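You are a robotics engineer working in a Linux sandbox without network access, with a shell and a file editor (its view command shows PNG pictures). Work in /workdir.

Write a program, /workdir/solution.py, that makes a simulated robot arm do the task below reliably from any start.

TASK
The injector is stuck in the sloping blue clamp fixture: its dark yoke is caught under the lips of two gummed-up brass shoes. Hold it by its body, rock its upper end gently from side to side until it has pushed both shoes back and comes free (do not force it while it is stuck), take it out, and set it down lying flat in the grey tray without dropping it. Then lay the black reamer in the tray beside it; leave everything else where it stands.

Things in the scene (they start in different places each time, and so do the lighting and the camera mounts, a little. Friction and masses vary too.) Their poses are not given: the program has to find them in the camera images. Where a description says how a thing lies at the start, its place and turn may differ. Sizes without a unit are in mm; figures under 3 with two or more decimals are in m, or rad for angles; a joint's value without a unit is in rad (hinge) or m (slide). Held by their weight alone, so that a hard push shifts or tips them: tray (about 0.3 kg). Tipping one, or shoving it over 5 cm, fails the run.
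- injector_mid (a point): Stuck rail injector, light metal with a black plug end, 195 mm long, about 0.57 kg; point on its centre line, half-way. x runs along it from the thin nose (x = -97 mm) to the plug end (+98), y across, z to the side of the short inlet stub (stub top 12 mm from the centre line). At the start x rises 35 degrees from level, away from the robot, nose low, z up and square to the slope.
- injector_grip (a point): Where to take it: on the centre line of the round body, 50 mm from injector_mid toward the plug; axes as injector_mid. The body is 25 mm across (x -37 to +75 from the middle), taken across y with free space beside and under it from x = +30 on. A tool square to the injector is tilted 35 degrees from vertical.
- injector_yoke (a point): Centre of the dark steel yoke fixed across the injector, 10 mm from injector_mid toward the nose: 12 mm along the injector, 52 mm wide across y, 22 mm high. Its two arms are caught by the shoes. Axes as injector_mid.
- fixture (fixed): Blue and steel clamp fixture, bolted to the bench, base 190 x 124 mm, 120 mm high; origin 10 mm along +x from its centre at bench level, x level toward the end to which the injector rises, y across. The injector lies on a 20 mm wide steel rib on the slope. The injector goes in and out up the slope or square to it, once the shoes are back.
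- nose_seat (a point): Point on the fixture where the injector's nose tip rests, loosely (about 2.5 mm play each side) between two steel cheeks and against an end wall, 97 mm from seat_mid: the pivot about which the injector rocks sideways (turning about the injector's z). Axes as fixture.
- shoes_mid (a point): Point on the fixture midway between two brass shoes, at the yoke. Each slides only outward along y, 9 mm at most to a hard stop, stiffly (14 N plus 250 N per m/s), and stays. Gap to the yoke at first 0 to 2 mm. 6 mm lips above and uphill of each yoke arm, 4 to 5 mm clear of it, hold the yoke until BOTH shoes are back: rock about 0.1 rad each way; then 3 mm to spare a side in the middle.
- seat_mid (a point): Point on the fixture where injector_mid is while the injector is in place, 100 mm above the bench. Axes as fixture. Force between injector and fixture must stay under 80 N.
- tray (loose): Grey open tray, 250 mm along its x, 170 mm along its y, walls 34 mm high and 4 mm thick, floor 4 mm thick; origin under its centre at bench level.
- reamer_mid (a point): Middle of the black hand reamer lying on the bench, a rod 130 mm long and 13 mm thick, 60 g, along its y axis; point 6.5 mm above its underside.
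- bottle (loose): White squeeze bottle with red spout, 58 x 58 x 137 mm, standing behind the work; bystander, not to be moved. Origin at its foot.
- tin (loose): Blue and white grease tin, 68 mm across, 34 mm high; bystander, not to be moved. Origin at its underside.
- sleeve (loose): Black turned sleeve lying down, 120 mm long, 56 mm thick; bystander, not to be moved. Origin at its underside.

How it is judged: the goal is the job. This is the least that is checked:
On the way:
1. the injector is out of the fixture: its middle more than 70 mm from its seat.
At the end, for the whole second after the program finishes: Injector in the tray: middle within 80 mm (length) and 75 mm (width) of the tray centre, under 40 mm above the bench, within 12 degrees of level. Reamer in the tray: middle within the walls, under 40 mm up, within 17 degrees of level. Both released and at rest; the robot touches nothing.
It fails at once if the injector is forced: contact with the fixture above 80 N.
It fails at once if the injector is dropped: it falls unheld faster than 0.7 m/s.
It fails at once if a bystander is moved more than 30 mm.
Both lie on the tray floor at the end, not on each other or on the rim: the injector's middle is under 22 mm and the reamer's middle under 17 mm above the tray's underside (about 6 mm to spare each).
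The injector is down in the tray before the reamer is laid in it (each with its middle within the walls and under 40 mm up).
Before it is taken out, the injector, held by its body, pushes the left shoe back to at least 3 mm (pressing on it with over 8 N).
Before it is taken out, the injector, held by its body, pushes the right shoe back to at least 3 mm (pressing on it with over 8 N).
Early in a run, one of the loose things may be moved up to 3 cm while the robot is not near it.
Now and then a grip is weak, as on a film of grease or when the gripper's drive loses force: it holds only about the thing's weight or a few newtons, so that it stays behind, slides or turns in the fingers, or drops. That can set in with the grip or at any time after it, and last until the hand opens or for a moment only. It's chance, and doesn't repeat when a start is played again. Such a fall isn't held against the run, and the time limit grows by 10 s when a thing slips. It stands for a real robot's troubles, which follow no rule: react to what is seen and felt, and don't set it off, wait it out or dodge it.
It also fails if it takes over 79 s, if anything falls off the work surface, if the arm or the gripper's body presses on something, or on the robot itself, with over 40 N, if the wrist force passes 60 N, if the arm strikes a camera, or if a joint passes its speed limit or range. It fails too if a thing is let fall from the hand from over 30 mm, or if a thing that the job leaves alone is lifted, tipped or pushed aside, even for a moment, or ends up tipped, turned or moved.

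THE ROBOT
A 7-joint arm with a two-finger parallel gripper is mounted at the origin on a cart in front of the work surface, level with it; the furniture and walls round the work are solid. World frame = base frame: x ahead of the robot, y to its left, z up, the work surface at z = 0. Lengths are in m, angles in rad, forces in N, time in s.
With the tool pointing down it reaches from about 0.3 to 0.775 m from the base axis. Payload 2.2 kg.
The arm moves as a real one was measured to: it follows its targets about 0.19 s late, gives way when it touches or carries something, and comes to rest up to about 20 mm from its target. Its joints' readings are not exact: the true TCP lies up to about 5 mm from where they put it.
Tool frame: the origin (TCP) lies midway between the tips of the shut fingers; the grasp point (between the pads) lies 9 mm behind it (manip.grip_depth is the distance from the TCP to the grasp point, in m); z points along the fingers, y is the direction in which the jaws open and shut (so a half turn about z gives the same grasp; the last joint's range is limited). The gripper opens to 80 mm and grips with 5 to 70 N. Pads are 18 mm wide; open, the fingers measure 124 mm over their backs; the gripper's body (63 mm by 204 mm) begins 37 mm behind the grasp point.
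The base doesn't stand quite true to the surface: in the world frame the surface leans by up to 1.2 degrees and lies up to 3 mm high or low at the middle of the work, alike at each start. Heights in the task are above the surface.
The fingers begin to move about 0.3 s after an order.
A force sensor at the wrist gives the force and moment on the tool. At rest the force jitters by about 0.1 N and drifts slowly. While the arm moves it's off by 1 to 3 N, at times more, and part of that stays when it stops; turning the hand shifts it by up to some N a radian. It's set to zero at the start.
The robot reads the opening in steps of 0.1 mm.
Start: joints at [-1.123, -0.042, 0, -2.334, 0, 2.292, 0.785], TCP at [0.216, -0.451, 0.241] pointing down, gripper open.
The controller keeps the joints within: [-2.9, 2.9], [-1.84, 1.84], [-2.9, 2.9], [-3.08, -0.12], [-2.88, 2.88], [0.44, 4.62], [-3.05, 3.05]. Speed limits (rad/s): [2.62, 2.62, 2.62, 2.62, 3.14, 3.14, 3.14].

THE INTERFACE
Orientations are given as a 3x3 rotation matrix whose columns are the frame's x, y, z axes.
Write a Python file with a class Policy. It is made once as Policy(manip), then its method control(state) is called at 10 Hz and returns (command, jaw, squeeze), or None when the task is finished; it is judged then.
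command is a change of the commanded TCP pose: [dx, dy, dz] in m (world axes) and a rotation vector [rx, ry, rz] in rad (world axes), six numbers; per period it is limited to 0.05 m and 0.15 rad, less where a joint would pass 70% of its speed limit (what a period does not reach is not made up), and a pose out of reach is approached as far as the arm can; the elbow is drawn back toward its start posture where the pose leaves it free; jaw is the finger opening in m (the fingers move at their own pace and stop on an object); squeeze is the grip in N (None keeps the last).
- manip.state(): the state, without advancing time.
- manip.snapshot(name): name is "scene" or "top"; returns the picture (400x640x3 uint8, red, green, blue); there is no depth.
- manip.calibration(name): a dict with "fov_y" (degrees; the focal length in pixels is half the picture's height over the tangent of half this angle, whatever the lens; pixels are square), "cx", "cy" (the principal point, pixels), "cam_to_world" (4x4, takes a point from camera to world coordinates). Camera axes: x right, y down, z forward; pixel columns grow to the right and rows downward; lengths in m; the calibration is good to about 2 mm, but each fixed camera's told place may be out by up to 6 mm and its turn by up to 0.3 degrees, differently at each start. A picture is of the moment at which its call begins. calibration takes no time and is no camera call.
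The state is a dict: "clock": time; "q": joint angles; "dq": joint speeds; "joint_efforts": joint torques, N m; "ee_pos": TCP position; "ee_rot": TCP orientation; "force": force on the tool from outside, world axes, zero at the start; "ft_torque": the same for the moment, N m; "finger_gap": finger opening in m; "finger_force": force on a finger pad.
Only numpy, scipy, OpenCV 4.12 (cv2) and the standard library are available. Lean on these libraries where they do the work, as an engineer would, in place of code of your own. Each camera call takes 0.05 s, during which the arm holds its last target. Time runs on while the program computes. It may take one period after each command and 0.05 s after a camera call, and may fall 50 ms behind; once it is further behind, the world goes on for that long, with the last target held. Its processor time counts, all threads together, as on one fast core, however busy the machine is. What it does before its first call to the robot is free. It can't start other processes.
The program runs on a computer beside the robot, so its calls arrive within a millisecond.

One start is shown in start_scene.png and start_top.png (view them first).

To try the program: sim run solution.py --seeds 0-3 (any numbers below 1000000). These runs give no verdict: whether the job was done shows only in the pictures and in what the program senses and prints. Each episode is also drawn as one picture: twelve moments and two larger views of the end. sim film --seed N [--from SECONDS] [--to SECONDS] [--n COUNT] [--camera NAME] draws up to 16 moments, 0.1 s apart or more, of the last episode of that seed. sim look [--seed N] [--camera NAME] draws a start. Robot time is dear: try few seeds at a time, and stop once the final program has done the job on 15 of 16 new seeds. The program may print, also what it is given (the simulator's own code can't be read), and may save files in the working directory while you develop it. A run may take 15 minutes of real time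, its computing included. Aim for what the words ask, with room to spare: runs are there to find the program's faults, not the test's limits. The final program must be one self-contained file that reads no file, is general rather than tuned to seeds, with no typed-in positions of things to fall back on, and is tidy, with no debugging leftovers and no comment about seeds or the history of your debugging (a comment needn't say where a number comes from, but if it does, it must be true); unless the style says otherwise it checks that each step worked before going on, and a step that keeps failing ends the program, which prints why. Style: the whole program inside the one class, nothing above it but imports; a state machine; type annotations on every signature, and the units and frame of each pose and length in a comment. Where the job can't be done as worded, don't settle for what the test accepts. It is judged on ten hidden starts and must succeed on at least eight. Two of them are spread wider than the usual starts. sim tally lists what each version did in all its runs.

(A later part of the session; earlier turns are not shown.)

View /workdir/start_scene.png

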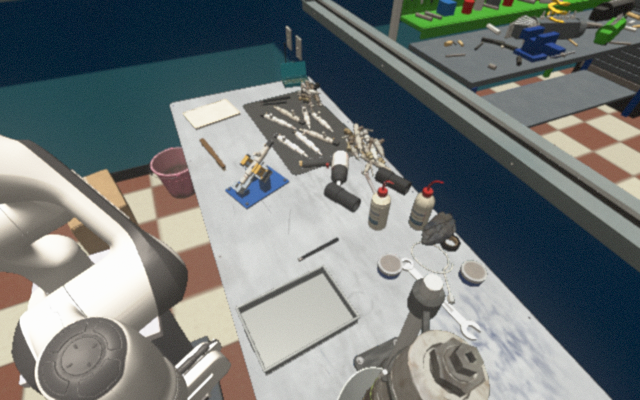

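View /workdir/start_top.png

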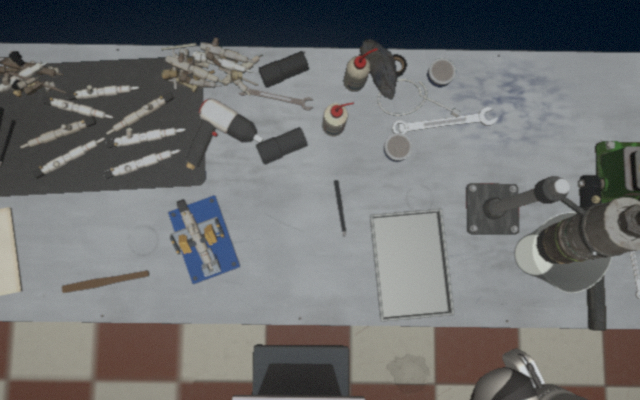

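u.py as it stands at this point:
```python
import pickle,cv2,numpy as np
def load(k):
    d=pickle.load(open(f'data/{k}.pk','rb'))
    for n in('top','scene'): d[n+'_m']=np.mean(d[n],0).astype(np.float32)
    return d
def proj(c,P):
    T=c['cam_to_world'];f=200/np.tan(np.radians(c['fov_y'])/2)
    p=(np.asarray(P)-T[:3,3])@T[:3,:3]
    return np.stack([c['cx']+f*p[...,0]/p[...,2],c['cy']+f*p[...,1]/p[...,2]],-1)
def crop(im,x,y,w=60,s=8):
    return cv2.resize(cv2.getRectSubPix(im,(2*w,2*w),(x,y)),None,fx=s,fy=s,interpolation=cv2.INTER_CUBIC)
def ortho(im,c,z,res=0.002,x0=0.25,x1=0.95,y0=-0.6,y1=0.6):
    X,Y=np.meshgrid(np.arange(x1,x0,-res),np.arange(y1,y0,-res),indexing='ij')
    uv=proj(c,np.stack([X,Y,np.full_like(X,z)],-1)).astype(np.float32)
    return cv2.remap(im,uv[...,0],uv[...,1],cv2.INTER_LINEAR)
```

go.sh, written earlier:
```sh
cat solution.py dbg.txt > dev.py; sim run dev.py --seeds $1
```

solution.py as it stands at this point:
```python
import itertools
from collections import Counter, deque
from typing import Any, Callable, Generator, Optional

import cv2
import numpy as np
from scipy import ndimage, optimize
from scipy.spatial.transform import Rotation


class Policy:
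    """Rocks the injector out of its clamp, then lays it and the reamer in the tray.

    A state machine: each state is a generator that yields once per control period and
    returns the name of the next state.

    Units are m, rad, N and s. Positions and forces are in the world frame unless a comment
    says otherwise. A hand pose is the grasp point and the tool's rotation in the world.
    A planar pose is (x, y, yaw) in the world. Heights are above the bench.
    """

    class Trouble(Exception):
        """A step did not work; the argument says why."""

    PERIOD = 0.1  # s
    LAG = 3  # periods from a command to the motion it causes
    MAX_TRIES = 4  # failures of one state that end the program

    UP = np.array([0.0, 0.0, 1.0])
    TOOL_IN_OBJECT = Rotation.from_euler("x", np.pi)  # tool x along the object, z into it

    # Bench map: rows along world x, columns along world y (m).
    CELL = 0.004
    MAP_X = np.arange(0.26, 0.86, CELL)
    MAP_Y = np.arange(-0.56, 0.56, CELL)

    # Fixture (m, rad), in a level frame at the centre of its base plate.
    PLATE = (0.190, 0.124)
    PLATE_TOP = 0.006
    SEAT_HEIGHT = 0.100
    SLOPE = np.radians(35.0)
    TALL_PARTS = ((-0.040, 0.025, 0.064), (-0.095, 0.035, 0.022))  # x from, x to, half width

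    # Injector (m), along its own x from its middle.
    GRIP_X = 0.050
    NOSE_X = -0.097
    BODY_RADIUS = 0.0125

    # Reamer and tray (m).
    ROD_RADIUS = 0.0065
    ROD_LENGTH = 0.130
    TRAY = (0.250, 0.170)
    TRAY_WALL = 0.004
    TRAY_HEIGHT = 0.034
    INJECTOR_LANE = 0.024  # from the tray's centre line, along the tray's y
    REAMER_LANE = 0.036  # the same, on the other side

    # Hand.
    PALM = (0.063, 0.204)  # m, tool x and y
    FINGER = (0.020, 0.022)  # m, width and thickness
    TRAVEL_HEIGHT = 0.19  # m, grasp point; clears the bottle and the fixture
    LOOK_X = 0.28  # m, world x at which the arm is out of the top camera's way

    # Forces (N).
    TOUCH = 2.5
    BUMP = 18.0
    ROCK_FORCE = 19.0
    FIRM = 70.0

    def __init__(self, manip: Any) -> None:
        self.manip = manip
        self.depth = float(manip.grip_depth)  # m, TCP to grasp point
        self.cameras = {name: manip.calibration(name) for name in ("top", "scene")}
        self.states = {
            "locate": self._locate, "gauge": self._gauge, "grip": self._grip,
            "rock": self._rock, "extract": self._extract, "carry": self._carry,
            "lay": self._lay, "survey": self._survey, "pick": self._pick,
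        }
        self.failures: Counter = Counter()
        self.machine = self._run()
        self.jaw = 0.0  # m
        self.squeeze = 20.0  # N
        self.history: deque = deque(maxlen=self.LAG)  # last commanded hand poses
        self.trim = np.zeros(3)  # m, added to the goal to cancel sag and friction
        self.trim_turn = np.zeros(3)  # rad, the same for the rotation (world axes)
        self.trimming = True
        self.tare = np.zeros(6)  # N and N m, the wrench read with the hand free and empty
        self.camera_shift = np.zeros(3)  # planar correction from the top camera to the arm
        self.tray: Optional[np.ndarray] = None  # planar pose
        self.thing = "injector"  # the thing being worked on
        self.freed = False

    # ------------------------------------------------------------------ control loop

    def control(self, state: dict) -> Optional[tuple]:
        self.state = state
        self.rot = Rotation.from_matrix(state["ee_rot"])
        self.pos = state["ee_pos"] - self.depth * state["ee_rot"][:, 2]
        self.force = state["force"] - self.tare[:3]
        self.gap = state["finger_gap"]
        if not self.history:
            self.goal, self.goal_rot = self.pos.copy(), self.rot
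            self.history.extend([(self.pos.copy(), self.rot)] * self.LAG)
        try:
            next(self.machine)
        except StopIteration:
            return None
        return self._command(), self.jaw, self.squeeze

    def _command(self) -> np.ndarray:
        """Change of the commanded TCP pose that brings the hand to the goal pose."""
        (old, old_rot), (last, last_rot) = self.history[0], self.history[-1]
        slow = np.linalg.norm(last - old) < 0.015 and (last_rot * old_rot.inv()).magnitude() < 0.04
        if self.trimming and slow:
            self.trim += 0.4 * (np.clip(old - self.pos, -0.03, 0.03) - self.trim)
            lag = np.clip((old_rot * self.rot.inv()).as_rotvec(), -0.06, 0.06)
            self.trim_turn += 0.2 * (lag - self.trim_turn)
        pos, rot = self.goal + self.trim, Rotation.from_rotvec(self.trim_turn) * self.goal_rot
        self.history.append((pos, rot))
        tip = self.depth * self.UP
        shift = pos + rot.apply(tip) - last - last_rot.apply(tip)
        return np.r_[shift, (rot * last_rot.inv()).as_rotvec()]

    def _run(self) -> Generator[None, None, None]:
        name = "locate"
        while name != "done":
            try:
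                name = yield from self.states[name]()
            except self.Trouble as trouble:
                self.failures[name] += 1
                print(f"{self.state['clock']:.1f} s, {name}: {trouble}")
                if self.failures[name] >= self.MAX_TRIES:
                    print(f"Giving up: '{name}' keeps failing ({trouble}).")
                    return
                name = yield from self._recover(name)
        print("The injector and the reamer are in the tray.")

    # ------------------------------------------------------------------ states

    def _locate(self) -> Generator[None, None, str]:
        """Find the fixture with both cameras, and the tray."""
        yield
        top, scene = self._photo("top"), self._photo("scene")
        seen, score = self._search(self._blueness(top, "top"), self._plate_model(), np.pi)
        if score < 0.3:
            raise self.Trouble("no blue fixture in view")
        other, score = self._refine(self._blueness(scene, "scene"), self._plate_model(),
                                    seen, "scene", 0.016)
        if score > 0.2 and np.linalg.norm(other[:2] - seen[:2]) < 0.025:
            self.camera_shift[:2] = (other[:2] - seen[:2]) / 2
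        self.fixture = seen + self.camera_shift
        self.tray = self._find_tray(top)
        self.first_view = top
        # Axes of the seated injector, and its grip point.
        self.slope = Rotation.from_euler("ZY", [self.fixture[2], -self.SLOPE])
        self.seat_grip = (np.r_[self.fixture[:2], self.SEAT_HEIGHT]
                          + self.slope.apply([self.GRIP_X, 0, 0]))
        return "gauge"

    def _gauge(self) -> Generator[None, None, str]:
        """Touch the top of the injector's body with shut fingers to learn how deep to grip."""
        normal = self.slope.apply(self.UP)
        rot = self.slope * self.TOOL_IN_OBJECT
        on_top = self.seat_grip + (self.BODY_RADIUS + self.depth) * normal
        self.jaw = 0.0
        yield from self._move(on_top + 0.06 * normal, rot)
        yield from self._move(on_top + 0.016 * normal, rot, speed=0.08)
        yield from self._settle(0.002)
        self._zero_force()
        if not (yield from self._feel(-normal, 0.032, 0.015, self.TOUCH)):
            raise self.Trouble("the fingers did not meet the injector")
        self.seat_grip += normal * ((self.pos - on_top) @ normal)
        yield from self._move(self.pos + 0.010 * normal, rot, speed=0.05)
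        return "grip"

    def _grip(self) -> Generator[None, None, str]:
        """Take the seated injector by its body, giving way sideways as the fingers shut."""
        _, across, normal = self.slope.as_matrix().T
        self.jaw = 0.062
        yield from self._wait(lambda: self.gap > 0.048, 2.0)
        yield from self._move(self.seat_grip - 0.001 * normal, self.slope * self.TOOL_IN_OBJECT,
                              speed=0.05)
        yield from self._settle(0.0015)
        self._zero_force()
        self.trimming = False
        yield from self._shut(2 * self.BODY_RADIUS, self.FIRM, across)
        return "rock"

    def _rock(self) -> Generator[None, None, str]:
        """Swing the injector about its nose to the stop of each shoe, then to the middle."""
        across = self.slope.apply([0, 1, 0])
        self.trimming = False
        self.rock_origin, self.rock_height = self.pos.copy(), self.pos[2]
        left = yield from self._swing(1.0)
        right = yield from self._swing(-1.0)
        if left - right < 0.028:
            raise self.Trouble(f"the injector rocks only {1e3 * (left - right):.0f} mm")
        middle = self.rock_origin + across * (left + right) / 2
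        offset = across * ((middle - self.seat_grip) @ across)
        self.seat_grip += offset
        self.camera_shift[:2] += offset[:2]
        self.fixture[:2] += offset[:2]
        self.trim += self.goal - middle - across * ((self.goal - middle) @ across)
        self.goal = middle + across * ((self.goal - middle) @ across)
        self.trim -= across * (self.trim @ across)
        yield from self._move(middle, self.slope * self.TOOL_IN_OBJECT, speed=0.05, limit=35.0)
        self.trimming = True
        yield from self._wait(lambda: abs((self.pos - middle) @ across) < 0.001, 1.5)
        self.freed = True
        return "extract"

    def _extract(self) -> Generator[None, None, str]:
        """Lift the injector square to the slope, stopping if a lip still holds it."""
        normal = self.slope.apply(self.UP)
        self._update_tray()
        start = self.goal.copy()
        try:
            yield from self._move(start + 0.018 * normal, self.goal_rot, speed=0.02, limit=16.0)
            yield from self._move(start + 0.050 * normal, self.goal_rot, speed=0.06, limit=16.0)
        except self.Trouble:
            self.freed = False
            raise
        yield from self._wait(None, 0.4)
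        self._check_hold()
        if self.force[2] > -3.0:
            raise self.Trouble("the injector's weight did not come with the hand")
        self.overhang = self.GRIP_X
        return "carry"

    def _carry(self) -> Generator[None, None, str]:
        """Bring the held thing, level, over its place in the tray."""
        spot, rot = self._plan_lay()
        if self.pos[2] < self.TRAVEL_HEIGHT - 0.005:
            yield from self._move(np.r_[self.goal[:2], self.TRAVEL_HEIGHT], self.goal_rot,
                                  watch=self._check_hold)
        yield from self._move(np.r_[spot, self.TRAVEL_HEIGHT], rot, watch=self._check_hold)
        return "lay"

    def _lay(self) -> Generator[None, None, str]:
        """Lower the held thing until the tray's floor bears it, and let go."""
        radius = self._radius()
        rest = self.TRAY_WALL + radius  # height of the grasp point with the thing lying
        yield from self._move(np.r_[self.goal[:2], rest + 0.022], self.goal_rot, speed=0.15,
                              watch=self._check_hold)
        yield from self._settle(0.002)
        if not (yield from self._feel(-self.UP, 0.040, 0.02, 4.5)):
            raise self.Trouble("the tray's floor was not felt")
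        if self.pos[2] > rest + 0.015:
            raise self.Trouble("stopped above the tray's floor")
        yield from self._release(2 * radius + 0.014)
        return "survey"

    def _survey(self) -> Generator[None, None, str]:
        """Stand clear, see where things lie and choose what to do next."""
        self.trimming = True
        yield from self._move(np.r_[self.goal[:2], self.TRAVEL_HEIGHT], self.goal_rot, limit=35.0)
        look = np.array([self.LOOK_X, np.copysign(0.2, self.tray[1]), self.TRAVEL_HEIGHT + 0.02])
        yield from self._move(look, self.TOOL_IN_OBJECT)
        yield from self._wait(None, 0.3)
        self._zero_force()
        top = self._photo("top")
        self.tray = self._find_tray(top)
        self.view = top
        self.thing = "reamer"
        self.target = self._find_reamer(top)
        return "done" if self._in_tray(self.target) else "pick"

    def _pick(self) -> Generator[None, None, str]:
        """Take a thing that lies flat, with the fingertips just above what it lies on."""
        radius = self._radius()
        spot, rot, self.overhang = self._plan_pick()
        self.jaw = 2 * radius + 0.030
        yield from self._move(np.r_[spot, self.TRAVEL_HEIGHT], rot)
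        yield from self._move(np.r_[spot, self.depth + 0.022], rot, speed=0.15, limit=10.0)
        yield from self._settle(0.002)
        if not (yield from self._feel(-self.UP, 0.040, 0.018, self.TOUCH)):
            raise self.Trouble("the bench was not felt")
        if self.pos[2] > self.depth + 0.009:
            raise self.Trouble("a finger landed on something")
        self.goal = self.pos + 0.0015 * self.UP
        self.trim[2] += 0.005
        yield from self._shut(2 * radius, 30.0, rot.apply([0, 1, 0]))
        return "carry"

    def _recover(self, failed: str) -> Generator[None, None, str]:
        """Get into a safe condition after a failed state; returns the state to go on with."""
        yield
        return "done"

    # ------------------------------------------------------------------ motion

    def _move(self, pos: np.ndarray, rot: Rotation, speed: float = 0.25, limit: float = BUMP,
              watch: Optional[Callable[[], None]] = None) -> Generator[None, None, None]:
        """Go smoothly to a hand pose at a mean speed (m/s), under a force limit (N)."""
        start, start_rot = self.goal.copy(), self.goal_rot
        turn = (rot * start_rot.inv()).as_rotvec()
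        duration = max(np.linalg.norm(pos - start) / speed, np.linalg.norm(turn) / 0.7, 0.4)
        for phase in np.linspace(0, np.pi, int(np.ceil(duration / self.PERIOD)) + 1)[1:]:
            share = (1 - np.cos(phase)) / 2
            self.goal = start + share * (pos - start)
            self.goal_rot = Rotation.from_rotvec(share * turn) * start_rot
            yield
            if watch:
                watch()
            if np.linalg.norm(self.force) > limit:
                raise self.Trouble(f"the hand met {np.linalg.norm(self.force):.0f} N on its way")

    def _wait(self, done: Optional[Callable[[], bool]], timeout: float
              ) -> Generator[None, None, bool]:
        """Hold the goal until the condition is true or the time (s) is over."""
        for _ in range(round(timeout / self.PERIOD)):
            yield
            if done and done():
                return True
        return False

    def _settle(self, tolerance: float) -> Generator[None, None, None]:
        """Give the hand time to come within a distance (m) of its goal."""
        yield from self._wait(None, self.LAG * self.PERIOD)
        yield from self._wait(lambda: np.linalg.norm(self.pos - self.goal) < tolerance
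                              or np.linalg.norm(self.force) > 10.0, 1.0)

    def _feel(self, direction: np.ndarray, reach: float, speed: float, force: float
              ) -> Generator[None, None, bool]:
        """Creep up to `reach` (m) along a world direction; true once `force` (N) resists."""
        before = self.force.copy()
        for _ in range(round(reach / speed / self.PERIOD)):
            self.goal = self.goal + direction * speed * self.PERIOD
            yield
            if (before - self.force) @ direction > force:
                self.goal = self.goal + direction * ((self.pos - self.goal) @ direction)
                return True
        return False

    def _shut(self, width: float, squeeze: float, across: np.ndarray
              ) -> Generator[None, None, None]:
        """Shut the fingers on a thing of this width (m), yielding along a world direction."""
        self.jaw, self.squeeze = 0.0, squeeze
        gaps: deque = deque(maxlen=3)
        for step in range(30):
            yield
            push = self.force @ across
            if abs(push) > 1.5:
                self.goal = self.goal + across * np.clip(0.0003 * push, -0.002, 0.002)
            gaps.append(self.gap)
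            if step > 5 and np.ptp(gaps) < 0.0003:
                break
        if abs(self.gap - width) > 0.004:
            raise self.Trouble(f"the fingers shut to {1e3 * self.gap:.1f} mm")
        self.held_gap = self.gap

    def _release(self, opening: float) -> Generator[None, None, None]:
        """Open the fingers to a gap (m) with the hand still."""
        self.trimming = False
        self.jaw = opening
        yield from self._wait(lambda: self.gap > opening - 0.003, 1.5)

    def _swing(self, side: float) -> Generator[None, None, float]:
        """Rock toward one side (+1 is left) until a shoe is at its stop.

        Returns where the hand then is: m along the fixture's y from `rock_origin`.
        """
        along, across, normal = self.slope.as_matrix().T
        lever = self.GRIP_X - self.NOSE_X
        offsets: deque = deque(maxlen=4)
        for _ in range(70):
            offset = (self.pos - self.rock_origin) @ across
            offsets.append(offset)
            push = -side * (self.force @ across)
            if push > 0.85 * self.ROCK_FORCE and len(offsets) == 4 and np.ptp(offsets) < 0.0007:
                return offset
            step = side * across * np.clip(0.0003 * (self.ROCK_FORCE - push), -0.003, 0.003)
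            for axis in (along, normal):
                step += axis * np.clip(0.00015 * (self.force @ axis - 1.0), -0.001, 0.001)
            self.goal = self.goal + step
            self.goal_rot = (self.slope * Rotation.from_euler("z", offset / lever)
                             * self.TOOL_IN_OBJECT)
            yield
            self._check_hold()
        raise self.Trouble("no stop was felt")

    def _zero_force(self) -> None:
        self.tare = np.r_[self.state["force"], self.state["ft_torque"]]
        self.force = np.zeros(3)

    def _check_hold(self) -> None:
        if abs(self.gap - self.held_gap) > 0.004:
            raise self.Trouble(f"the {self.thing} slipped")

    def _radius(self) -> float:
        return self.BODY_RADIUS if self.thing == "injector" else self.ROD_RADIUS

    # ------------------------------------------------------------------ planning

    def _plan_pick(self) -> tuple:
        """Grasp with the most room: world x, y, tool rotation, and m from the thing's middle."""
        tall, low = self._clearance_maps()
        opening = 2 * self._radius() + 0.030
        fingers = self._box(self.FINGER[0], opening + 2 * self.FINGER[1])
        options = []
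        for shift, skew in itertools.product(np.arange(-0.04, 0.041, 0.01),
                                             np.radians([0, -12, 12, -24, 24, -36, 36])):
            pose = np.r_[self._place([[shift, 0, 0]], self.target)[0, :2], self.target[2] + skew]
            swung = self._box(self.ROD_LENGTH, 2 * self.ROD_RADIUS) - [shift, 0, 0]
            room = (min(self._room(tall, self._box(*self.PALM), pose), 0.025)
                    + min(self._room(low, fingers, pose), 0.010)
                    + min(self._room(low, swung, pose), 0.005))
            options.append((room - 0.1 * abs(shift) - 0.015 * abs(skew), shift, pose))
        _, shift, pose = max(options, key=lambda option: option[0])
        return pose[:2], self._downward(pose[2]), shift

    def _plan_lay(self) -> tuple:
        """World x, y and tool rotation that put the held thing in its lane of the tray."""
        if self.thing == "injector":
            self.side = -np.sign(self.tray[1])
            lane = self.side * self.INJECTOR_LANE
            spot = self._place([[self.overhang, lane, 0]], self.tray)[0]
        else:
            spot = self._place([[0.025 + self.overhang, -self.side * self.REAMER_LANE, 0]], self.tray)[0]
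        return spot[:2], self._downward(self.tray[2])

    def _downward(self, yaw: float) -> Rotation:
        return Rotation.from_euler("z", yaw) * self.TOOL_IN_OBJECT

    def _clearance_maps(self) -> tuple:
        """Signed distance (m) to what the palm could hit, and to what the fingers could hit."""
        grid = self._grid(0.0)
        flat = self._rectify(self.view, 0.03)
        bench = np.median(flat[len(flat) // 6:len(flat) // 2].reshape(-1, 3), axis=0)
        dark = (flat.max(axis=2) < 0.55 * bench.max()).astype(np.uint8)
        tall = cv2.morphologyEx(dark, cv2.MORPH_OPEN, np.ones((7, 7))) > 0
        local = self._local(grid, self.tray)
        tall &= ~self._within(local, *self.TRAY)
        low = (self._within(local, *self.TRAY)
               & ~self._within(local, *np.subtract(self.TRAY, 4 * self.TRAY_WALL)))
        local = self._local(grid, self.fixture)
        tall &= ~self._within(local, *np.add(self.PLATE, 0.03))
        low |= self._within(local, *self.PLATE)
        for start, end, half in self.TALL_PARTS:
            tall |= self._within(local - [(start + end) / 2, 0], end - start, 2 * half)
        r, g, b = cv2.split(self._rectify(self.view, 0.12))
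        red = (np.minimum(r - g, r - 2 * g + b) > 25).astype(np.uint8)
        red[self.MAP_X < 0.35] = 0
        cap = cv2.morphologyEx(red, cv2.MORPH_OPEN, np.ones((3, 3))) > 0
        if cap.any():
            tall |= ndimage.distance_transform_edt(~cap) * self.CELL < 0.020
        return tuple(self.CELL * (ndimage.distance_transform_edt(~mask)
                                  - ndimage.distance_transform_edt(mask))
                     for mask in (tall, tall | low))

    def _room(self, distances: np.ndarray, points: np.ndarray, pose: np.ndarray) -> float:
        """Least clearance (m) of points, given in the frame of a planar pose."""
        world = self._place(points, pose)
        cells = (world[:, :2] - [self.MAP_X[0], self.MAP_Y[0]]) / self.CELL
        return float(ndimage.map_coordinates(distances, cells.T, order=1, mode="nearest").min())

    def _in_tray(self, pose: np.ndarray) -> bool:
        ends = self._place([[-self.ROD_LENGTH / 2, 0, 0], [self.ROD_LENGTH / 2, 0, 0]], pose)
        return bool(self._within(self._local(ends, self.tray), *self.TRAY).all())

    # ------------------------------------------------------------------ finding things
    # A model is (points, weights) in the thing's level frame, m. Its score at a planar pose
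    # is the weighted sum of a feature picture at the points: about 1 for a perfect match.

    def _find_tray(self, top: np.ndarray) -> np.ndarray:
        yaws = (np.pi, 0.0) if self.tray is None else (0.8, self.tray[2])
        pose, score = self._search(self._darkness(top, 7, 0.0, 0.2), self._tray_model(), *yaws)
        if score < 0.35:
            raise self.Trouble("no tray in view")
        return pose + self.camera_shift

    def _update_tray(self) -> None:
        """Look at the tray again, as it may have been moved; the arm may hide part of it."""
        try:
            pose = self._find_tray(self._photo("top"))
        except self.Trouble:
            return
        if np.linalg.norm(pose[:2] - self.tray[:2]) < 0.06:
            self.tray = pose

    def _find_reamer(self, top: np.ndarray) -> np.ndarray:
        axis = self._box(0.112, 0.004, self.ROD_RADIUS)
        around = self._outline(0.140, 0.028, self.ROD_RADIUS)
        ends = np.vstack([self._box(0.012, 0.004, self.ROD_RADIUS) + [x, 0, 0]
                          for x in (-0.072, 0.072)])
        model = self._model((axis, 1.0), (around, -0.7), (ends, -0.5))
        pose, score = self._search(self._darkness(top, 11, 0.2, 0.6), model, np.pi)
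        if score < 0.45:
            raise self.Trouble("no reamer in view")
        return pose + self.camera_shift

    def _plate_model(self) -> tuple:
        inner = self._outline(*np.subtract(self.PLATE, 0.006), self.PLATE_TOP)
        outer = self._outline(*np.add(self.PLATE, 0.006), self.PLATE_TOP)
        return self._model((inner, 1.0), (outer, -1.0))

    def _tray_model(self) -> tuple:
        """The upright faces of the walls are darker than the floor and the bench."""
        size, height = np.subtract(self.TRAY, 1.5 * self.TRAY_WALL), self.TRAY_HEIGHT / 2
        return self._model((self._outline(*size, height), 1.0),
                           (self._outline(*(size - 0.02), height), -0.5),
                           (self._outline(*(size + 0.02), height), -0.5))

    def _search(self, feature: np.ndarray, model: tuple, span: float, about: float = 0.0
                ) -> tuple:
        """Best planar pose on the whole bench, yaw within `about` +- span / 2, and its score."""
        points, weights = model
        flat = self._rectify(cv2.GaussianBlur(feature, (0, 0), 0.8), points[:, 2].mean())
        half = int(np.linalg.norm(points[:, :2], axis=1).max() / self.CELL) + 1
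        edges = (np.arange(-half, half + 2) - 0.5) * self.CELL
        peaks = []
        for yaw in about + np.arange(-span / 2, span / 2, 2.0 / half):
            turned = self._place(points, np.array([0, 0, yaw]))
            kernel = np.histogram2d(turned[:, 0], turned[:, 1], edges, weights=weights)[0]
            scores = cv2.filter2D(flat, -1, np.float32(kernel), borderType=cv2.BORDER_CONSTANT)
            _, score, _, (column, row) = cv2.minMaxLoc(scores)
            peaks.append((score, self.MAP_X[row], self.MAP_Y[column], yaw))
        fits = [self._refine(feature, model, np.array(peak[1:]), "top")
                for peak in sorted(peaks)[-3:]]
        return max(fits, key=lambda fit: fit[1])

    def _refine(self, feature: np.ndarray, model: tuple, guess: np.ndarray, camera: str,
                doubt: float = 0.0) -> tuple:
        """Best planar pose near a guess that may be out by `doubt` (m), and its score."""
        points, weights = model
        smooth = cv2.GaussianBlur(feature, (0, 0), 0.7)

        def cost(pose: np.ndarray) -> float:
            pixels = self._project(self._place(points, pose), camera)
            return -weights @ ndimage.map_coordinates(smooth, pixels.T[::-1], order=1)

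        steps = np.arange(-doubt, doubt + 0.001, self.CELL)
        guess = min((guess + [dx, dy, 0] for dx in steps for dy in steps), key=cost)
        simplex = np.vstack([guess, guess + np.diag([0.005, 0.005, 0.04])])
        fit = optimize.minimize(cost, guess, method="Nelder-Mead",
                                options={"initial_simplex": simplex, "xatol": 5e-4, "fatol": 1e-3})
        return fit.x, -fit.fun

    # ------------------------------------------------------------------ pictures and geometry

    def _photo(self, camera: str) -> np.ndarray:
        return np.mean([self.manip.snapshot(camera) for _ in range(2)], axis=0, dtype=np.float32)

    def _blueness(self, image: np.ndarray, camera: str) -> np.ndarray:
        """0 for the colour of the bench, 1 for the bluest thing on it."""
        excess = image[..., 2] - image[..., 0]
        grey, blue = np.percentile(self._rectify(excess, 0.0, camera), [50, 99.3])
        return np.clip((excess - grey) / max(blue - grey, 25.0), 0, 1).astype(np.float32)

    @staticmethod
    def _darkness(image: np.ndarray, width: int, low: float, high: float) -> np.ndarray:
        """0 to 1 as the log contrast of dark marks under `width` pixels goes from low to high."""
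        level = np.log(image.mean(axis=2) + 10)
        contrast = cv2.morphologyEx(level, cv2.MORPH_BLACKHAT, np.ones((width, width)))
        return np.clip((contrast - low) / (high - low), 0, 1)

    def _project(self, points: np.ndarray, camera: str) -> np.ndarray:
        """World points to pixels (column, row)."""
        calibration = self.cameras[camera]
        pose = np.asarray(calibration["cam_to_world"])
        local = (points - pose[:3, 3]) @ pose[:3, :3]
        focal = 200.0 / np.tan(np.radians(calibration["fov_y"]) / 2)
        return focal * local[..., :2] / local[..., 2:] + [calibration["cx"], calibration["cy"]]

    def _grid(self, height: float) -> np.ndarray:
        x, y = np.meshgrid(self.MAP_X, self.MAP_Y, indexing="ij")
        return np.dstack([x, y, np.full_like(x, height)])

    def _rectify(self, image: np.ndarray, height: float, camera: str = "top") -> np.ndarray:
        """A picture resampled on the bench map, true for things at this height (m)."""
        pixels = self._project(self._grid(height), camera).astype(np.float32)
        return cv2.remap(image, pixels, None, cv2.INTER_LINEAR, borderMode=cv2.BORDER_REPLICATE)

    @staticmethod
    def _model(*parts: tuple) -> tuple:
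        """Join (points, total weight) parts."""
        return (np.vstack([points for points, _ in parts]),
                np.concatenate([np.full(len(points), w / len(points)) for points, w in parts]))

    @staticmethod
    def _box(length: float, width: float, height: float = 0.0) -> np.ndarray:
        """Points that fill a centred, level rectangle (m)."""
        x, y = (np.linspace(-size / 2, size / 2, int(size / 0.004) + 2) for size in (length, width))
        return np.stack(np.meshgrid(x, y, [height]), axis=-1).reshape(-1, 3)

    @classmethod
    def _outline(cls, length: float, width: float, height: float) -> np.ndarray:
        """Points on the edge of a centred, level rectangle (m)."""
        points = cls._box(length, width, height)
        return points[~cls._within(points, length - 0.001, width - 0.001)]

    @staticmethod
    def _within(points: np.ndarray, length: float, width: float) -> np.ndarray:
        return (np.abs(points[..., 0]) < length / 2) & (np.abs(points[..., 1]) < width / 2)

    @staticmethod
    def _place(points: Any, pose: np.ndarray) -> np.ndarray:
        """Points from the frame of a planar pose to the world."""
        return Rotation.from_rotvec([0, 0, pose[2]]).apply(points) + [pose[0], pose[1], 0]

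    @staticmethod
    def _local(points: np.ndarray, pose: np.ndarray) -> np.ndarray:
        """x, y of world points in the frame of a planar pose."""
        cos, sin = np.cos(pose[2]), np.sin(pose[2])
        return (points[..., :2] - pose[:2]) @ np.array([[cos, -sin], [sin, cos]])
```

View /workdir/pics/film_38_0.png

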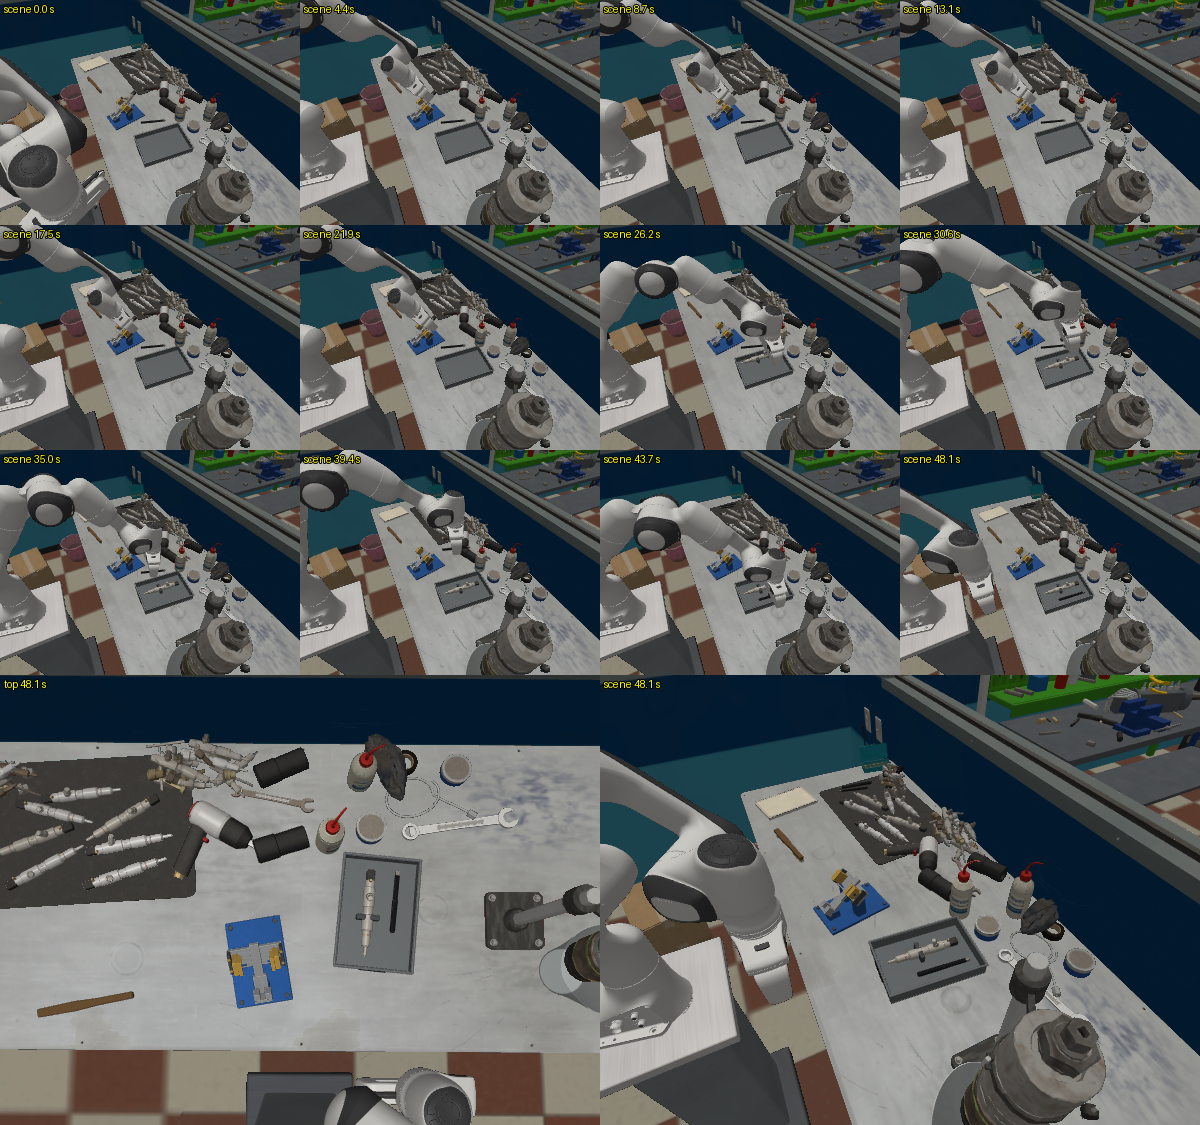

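```bash
cd /workdir; python3 - <<'E'
from u import *
D=pickle.load(open('logs/4442062.pk','rb'))
np.set_printoptions(precision=2,suppress=True,linewidth=200)
lim=np.array([2.62]*4+[3.14]*3)
for l in D['log']:
    if (abs(l['dq'])/lim).max()>.5: print(round(l['clock'],1),l['cur'],l['dq']/lim,l['q'])
P=[p[2] for p in D['pics'] if p[1]=='top']
a=[crop(P[-1].astype(np.float32)*1.3,385,212,70,6),cv2.resize(P[1],(1344,840))]
cv2.imwrite('pics/z.png',np.hstack(a)[...,::-1].clip(0,255).astype(np.uint8))
E
```

View /workdir/pics/z.png

```text
2.5 gauge [ 0.56  0.21 -0.27  0.16  0.35  0.16 -0.33] [ 0.   -0.16  0.16 -2.81  0.73  3.18  0.3 ]
2.6 gauge [ 0.6   0.19 -0.35  0.22  0.62  0.09 -0.6 ] [ 0.16 -0.11  0.07 -2.76  0.89  3.22  0.15]
2.7 gauge [ 0.32  0.17 -0.14  0.26  0.69  0.04 -0.69] [ 0.28 -0.06  0.01 -2.69  1.1   3.24 -0.06]
2.8 gauge [ 0.1   0.15  0.01  0.27  0.65  0.01 -0.69] [ 0.33 -0.02 -0.   -2.62  1.31  3.25 -0.28]
2.9 gauge [ 0.01  0.13  0.04  0.25  0.53  0.   -0.59] [ 0.35  0.02  0.01 -2.56  1.5   3.25 -0.48]
24.3 carry [-0.05 -0.05 -0.05 -0.1  -0.62 -0.    0.57] [ 0.95  0.23 -0.6  -2.39  1.44  3.16 -0.42]
24.4 carry [ 0.   -0.02 -0.2  -0.07 -0.7  -0.12  0.62] [ 0.95  0.22 -0.63 -2.41  1.23  3.15 -0.23]
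24.5 carry [ 0.02  0.01 -0.33  0.02 -0.66 -0.3   0.55] [ 0.95  0.22 -0.71 -2.42  1.01  3.08 -0.04]
```

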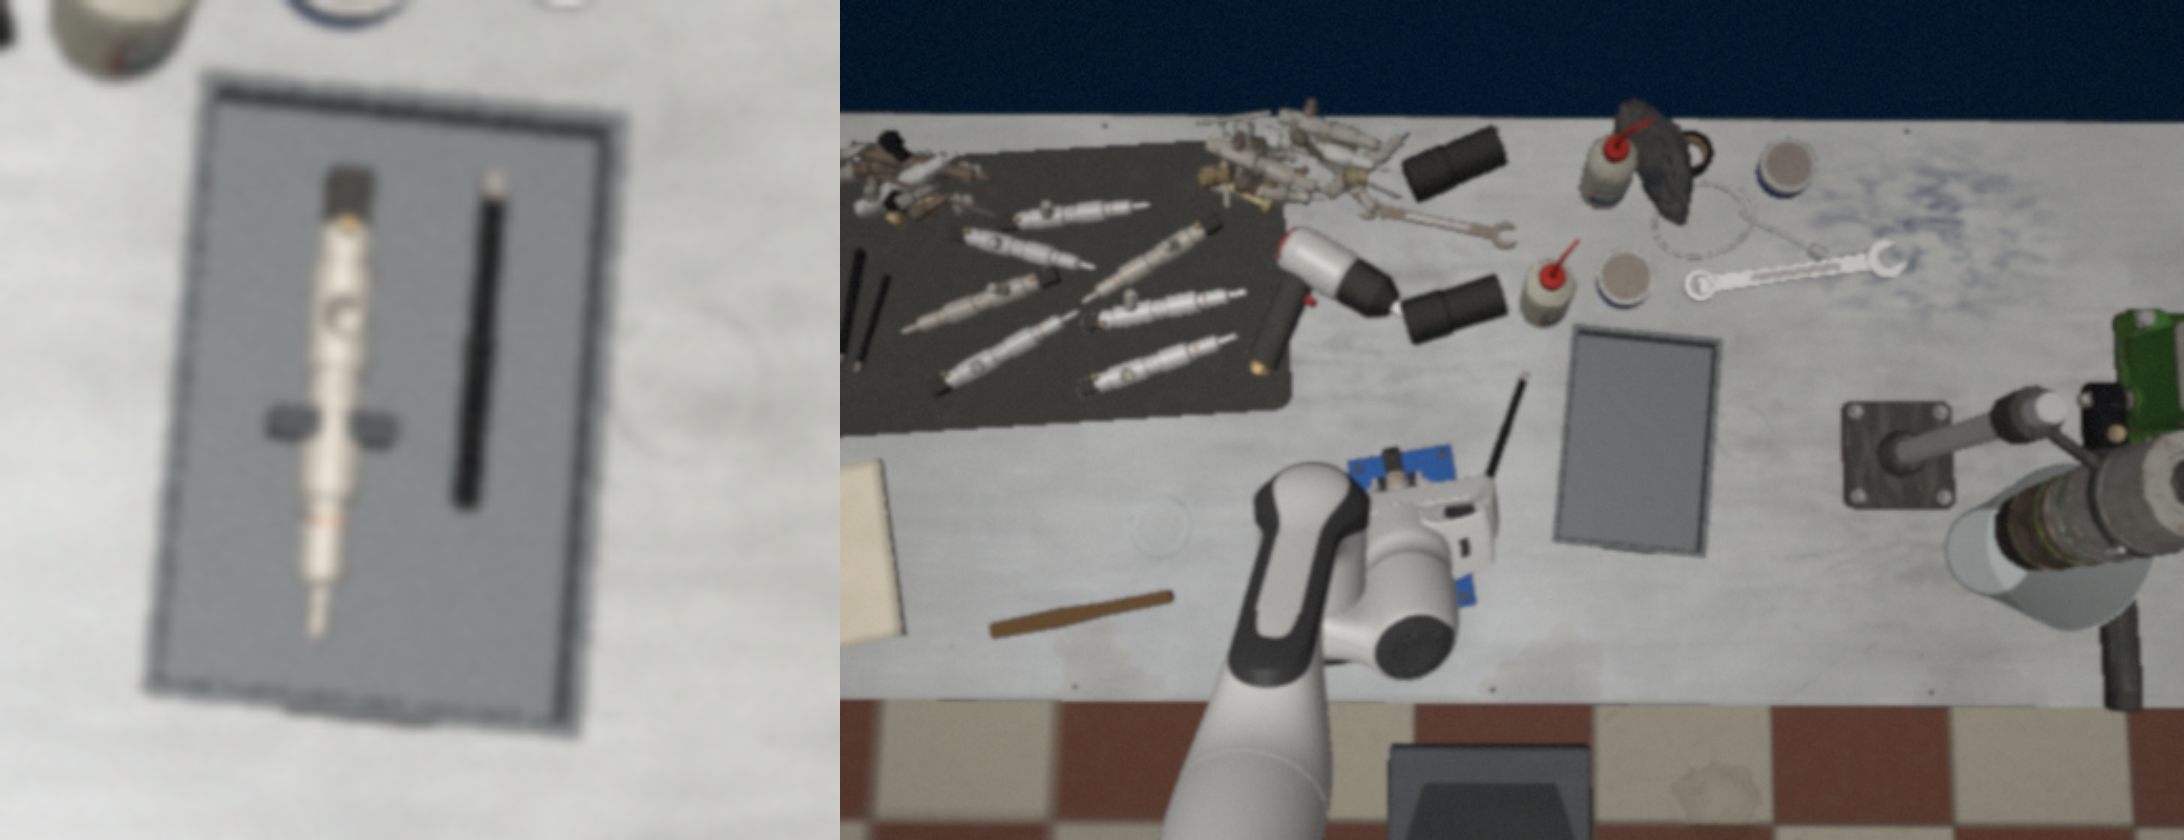

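```bash
cd /workdir; python3 - <<'E'
import re
s=open('solution.py').read()
def rep(a,b):
    global s
    assert a in s,a
    s=s.replace(a,b)
def meth(name,new):
    global s
    m=re.search(r'    def %s\(.*?(?=\n    (def |@|# -----))'%name,s,re.S); assert m,name
    s=s[:m.start()]+new.strip('\n')+'\n'+s[m.end():]
rep("ROCK_FORCE = 19.0","ROCK_FORCE = 24.0")
rep("    NOSE_X = -0.097\n","    NOSE_X = -0.097\n    YOKE_X = -0.010\n")
rep("np.clip(old - self.pos, -0.03, 0.03)","np.clip(old - self.pos, -0.1, 0.1)")
rep("-0.06, 0.06)","-0.3, 0.3)")
rep('''        yield from self._move(on_top + 0.06 * normal, rot)
        yield from self._move(on_top + 0.016 * normal, rot, speed=0.08)
''','''        yield from self._move(on_top + 0.09 * normal, self._downward(self.fixture[2]))
        yield from self._move(on_top + 0.045 * normal, rot, turn_rate=0.45)
        yield from self._settle(0.006)
        yield from self._move(on_top + 0.014 * normal, rot, speed=0.06, limit=10.0)
''')
meth('_rock','''
    def _rock(self) -> Generator[None, None, str]:
        """Swing the injector about its nose to the stop of each shoe, then to the middle."""
        across = self.slope.apply([0, 1, 0])
        self.trimming = False
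        self.freed = False
        left = yield from self._swing(1.0)
        right = yield from self._swing(-1.0)
        if left - right < 0.017:
            raise self.Trouble(f"the yoke moves only {1e3 * (left - right):.0f} mm")
        offset = across * (left + right) / 2
        self.seat_grip += offset
        self.camera_shift[:2] += offset[:2]
        self.fixture[:2] += offset[:2]
        self.freed = True
        return "extract"
''')
meth('_extract','''
    def _extract(self) -> Generator[None, None, str]:
        """Lift the injector square to the slope, stopping if a lip still holds it."""
        normal = self.slope.apply(self.UP)
        yield from self._centre()
        self._update_tray()
        start = self.goal.copy()
        yield from self._move(start + 0.018 * normal, self.goal_rot, speed=0.02, limit=16.0,
                              watch=self._check_hold)
        yield from self._move(start + 0.050 * normal, self.goal_rot, speed=0.05, limit=16.0,
                              watch=self._check_hold)
        yield from self._wait(None, 0.5)
        self._check_hold()
        if self.force[2] > -3.0:
            raise self.Trouble("the injector's weight did not come with the hand")
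        self.overhang = self.GRIP_X
        return "carry"
''')
meth('_carry','''
    def _carry(self) -> Generator[None, None, str]:
        """Bring the held thing, level, over its place in the tray."""
        spot, rot = self._plan_lay()
        level = self._downward(self.goal_rot.as_euler("ZYX")[0])
        yield from self._move(np.r_[self.goal[:2], self.TRAVEL_HEIGHT], level, speed=0.2,
                              turn_rate=0.45, watch=self._check_hold)
        yield from self._move(np.r_[spot, self.TRAVEL_HEIGHT], rot, watch=self._check_hold)
        yield from self._settle(0.008)
        return "lay"
''')
rep('''              watch: Optional[Callable[[], None]] = None) -> Generator[None, None, None]:
        """Go smoothly to a hand pose at a mean speed (m/s), under a force limit (N)."""''','''              turn_rate: float = 0.7, watch: Optional[Callable[[], None]] = None
              ) -> Generator[None, None, None]:
        """Go smoothly to a hand pose at mean rates (m/s, rad/s), under a force limit (N)."""''')
rep("np.linalg.norm(turn) / 0.7","np.linalg.norm(turn) / turn_rate")
meth('_swing','''
    def _swing(self, side: float) -> Generator[None, None, float]:
        """Rock toward one side (+1 is left) until a shoe is at its stop.

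        Returns where the yoke then is: m along the fixture's y from the seat.
        """
        across = self.slope.apply([0, 1, 0])
        places: deque = deque(maxlen=4)
        for _ in range(70):
            turn = (self.slope.inv() * self.rot * self.TOOL_IN_OBJECT).as_rotvec()[2]
            places.append((self.pos - self.seat_grip) @ across - turn * (self.GRIP_X - self.YOKE_X))
            push = -side * (self.force @ across)
            if push > 0.9 * self.ROCK_FORCE and len(places) == 4 and np.ptp(places) < 0.0005:
                return places[-1]
            if side * places[-1] > 0.025:
                raise self.Trouble("the yoke is not between the shoes")
            self._steer(side * np.clip(0.0004 * (self.ROCK_FORCE - push), -0.005, 0.005))
            yield
            self._check_hold()
        raise self.Trouble("no stop was felt")

    def _steer(self, step: float) -> None:
        """Shift the goal (m) along the fixture's y, turning about the nose.

        In the other two directions the hand gives way, so the injector stays in its seat.
        """
        along, across, normal = self.slope.as_matrix().T
        self.goal = self.goal + step * across
        for axis in (along, normal):
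            self.goal = self.goal + axis * np.clip(0.0001 * (self.force @ axis - 1.0), -0.001, 0.001)
        turn = (self.pos - self.seat_grip) @ across / (self.GRIP_X - self.NOSE_X)
        self.goal_rot = self.slope * Rotation.from_euler("z", turn) * self.TOOL_IN_OBJECT

    def _centre(self) -> Generator[None, None, None]:
        """Rock the held injector back to the middle between the shoes."""
        across = self.slope.apply([0, 1, 0])
        for _ in range(30):
            error = (self.seat_grip - self.goal) @ across
            if abs(error) < 0.0005:
                break
            self._steer(np.clip(error, -0.007, 0.007))
            yield
        yield from self._wait(None, self.LAG * self.PERIOD)
        slack = self.goal - self.pos
        slack -= across * (slack @ across)
        self.goal, self.trim = self.goal - slack, self.trim + slack
        self.goal_rot = self.slope * self.TOOL_IN_OBJECT
        self.trimming = True
        yield from self._wait(lambda: abs((self.pos - self.seat_grip) @ across) < 0.0012, 1.5)
''')
rep('''        if abs(self.gap - width) > 0.004:''','''        if abs(self.gap - width) > 0.005:''')
rep('''        yield from self._move(np.r_[spot, self.TRAVEL_HEIGHT], rot)
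''','''        yield from self._move(np.r_[spot, self.TRAVEL_HEIGHT], rot)
        yield from self._settle(0.005)
''')
rep('''self.goal_rot, limit=35.0)''','''self.goal_rot, speed=0.2,
                              limit=35.0)''')
open('solution.py','w').write(s)
E
sh go.sh 1-6
```

```text
seed 1: ran (47.49 s, 0.39 s of it while the program computed)
  peaks (forces smoothed over 0.04 s; joint_speed as a share of its limit): {'wrist_N': 23.6, 'joint_speed': 0.7}
  printed:
    tag 4440521
    The injector and the reamer are in the tray.
    locate@0.0 <498,-129,3:0.50> <496,254,-2:0.79> [ 542.2 -131.9  128.7] gauge@0.1 [ 544.2 -131.8  125.9] grip@7.8 rock@11.2 [ 544.5 -137.2  125.9] extract@16.4 <487,236,-3:0.78> carry@20.4 lay@23.6 survey@28.2 <487,236,-3:0.78> <512,89,39:0.93> pick@30.5 carry@37.0 lay@39.5 survey@43.8 <488,236,-3:0.78> <517,266,-4:0.95>
seed 2: ran (47.94 s, 0.44 s of it while the program computed)
  peaks (forces smoothed over 0.04 s; joint_speed as a share of its limit): {'wrist_N': 25.62, 'joint_speed': 0.6}
  printed:
    tag 4298798
    The injector and the reamer are in the tray.
    locate@0.0 <505,193,-15:0.51> <535,-128,-13:0.79> [540.  184.1 128.7] gauge@0.1 [541.1 183.8 127.1] grip@9.0 rock@12.1 [540.6 181.8 127.1] extract@17.4 <535,-128,-13:0.79> carry@21.4 lay@24.5 survey@29.1 <535,-128,-13:0.79> <507,81,-46:0.92> pick@31.6 carry@37.6 lay@39.9 survey@44.1 <535,-128,-13:0.79> <551,-166,-14:0.94>
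seed 3: ran (48.48 s, 0.38 s of it while the program computed)
  peaks (forces smoothed over 0.04 s; joint_speed as a share of its limit): {'wrist_N': 23.21, 'joint_speed': 0.49}
  printed:
    tag 4452069
    The injector and the reamer are in the tray.
    locate@0.0 <489,-289,10:0.51> <476,177,-10:0.87> [ 528.9 -279.2  128.7] gauge@0.1 [ 530.8 -278.8  126. ] grip@7.9 rock@11.1 [ 530.9 -279.6  126. ] extract@16.4 <456,178,-10:0.87> carry@21.1 lay@24.7 survey@29.2 <456,178,-10:0.87> <575,-55,-63:0.92> pick@31.4 carry@38.4 lay@41.0 survey@44.9 <456,178,-10:0.86> <484,206,-10:0.94>
seed 4: ran (48.29 s, 0.39 s of it while the program computed)
  peaks (forces smoothed over 0.04 s; joint_speed as a share of its limit): {'wrist_N': 24.89, 'joint_speed': 0.7}
  printed:
    tag 4459900
    The injector and the reamer are in the tray.
    locate@0.0 <443,-211,3:0.53> <504,229,5:0.86> [ 484.  -212.6  128.7] gauge@0.1 [ 487.7 -212.4  123.4] grip@7.8 rock@11.7 [ 487.9 -216.9  123.4] extract@16.8 <495,245,5:0.88> carry@20.7 lay@24.3 survey@29.0 <495,245,5:0.87> <422,49,35:0.93> pick@31.3 carry@37.7 lay@40.2 survey@44.5 <495,245,5:0.87> <517,277,3:0.93>
seed 5: ran (49.33 s, 0.33 s of it while the program computed)
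  peaks (forces smoothed over 0.04 s; joint_speed as a share of its limit): {'wrist_N': 23.57, 'joint_speed': 0.52}
  printed:
    tag 4188961
    The injector and the reamer are in the tray.
    locate@0.0 <555,149,-20:0.53> <550,-134,5:0.75> [591.4 133.4 128.7] gauge@0.1 [592.5 133.1 127.1] grip@8.8 rock@11.9 [593.1 134.8 127.1] extract@17.3 <569,-148,5:0.73> carry@21.2 lay@24.1 survey@28.7 <569,-148,5:0.73> <483,30,-37:0.92> pick@31.3 carry@37.6 lay@41.0 survey@45.2 <569,-148,5:0.73> <601,-177,4:0.89>
seed 6: ran (48.68 s, 0.28 s of it while the program computed)
  peaks (forces smoothed over 0.04 s; joint_speed as a share of its limit): {'wrist_N': 23.6, 'joint_speed': 0.49}
  printed:
    tag 4268281
    The injector and the reamer are in the tray.
    locate@0.0 <579,108,-28:0.54> <605,-238,-5:0.76> [616.4  93.  128.7] gauge@0.1 [617.3  92.5 127.2] grip@7.6 rock@10.7 [616.7  91.4 127.2] extract@15.8 <587,-248,-5:0.76> carry@19.7 lay@22.9 survey@26.9 <587,-248,-5:0.76> <446,-52,-75:0.93> pick@29.6 carry@37.0 lay@40.2 survey@44.6 <588,-248,-5:0.77> <610,-281,-5:0.91>
seed 1 drawn, picture: /workdir/pics/film_44_1.png
seed 2 drawn, picture: /workdir/pics/film_44_2.png
seed 3 drawn, picture: /workdir/pics/film_44_3.png
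seed 4 drawn, picture: /workdir/pics/film_44_4.png
seed 5 drawn, picture: /workdir/pics/film_44_5.png
seed 6 drawn, picture: /workdir/pics/film_44_6.png
6 run
```

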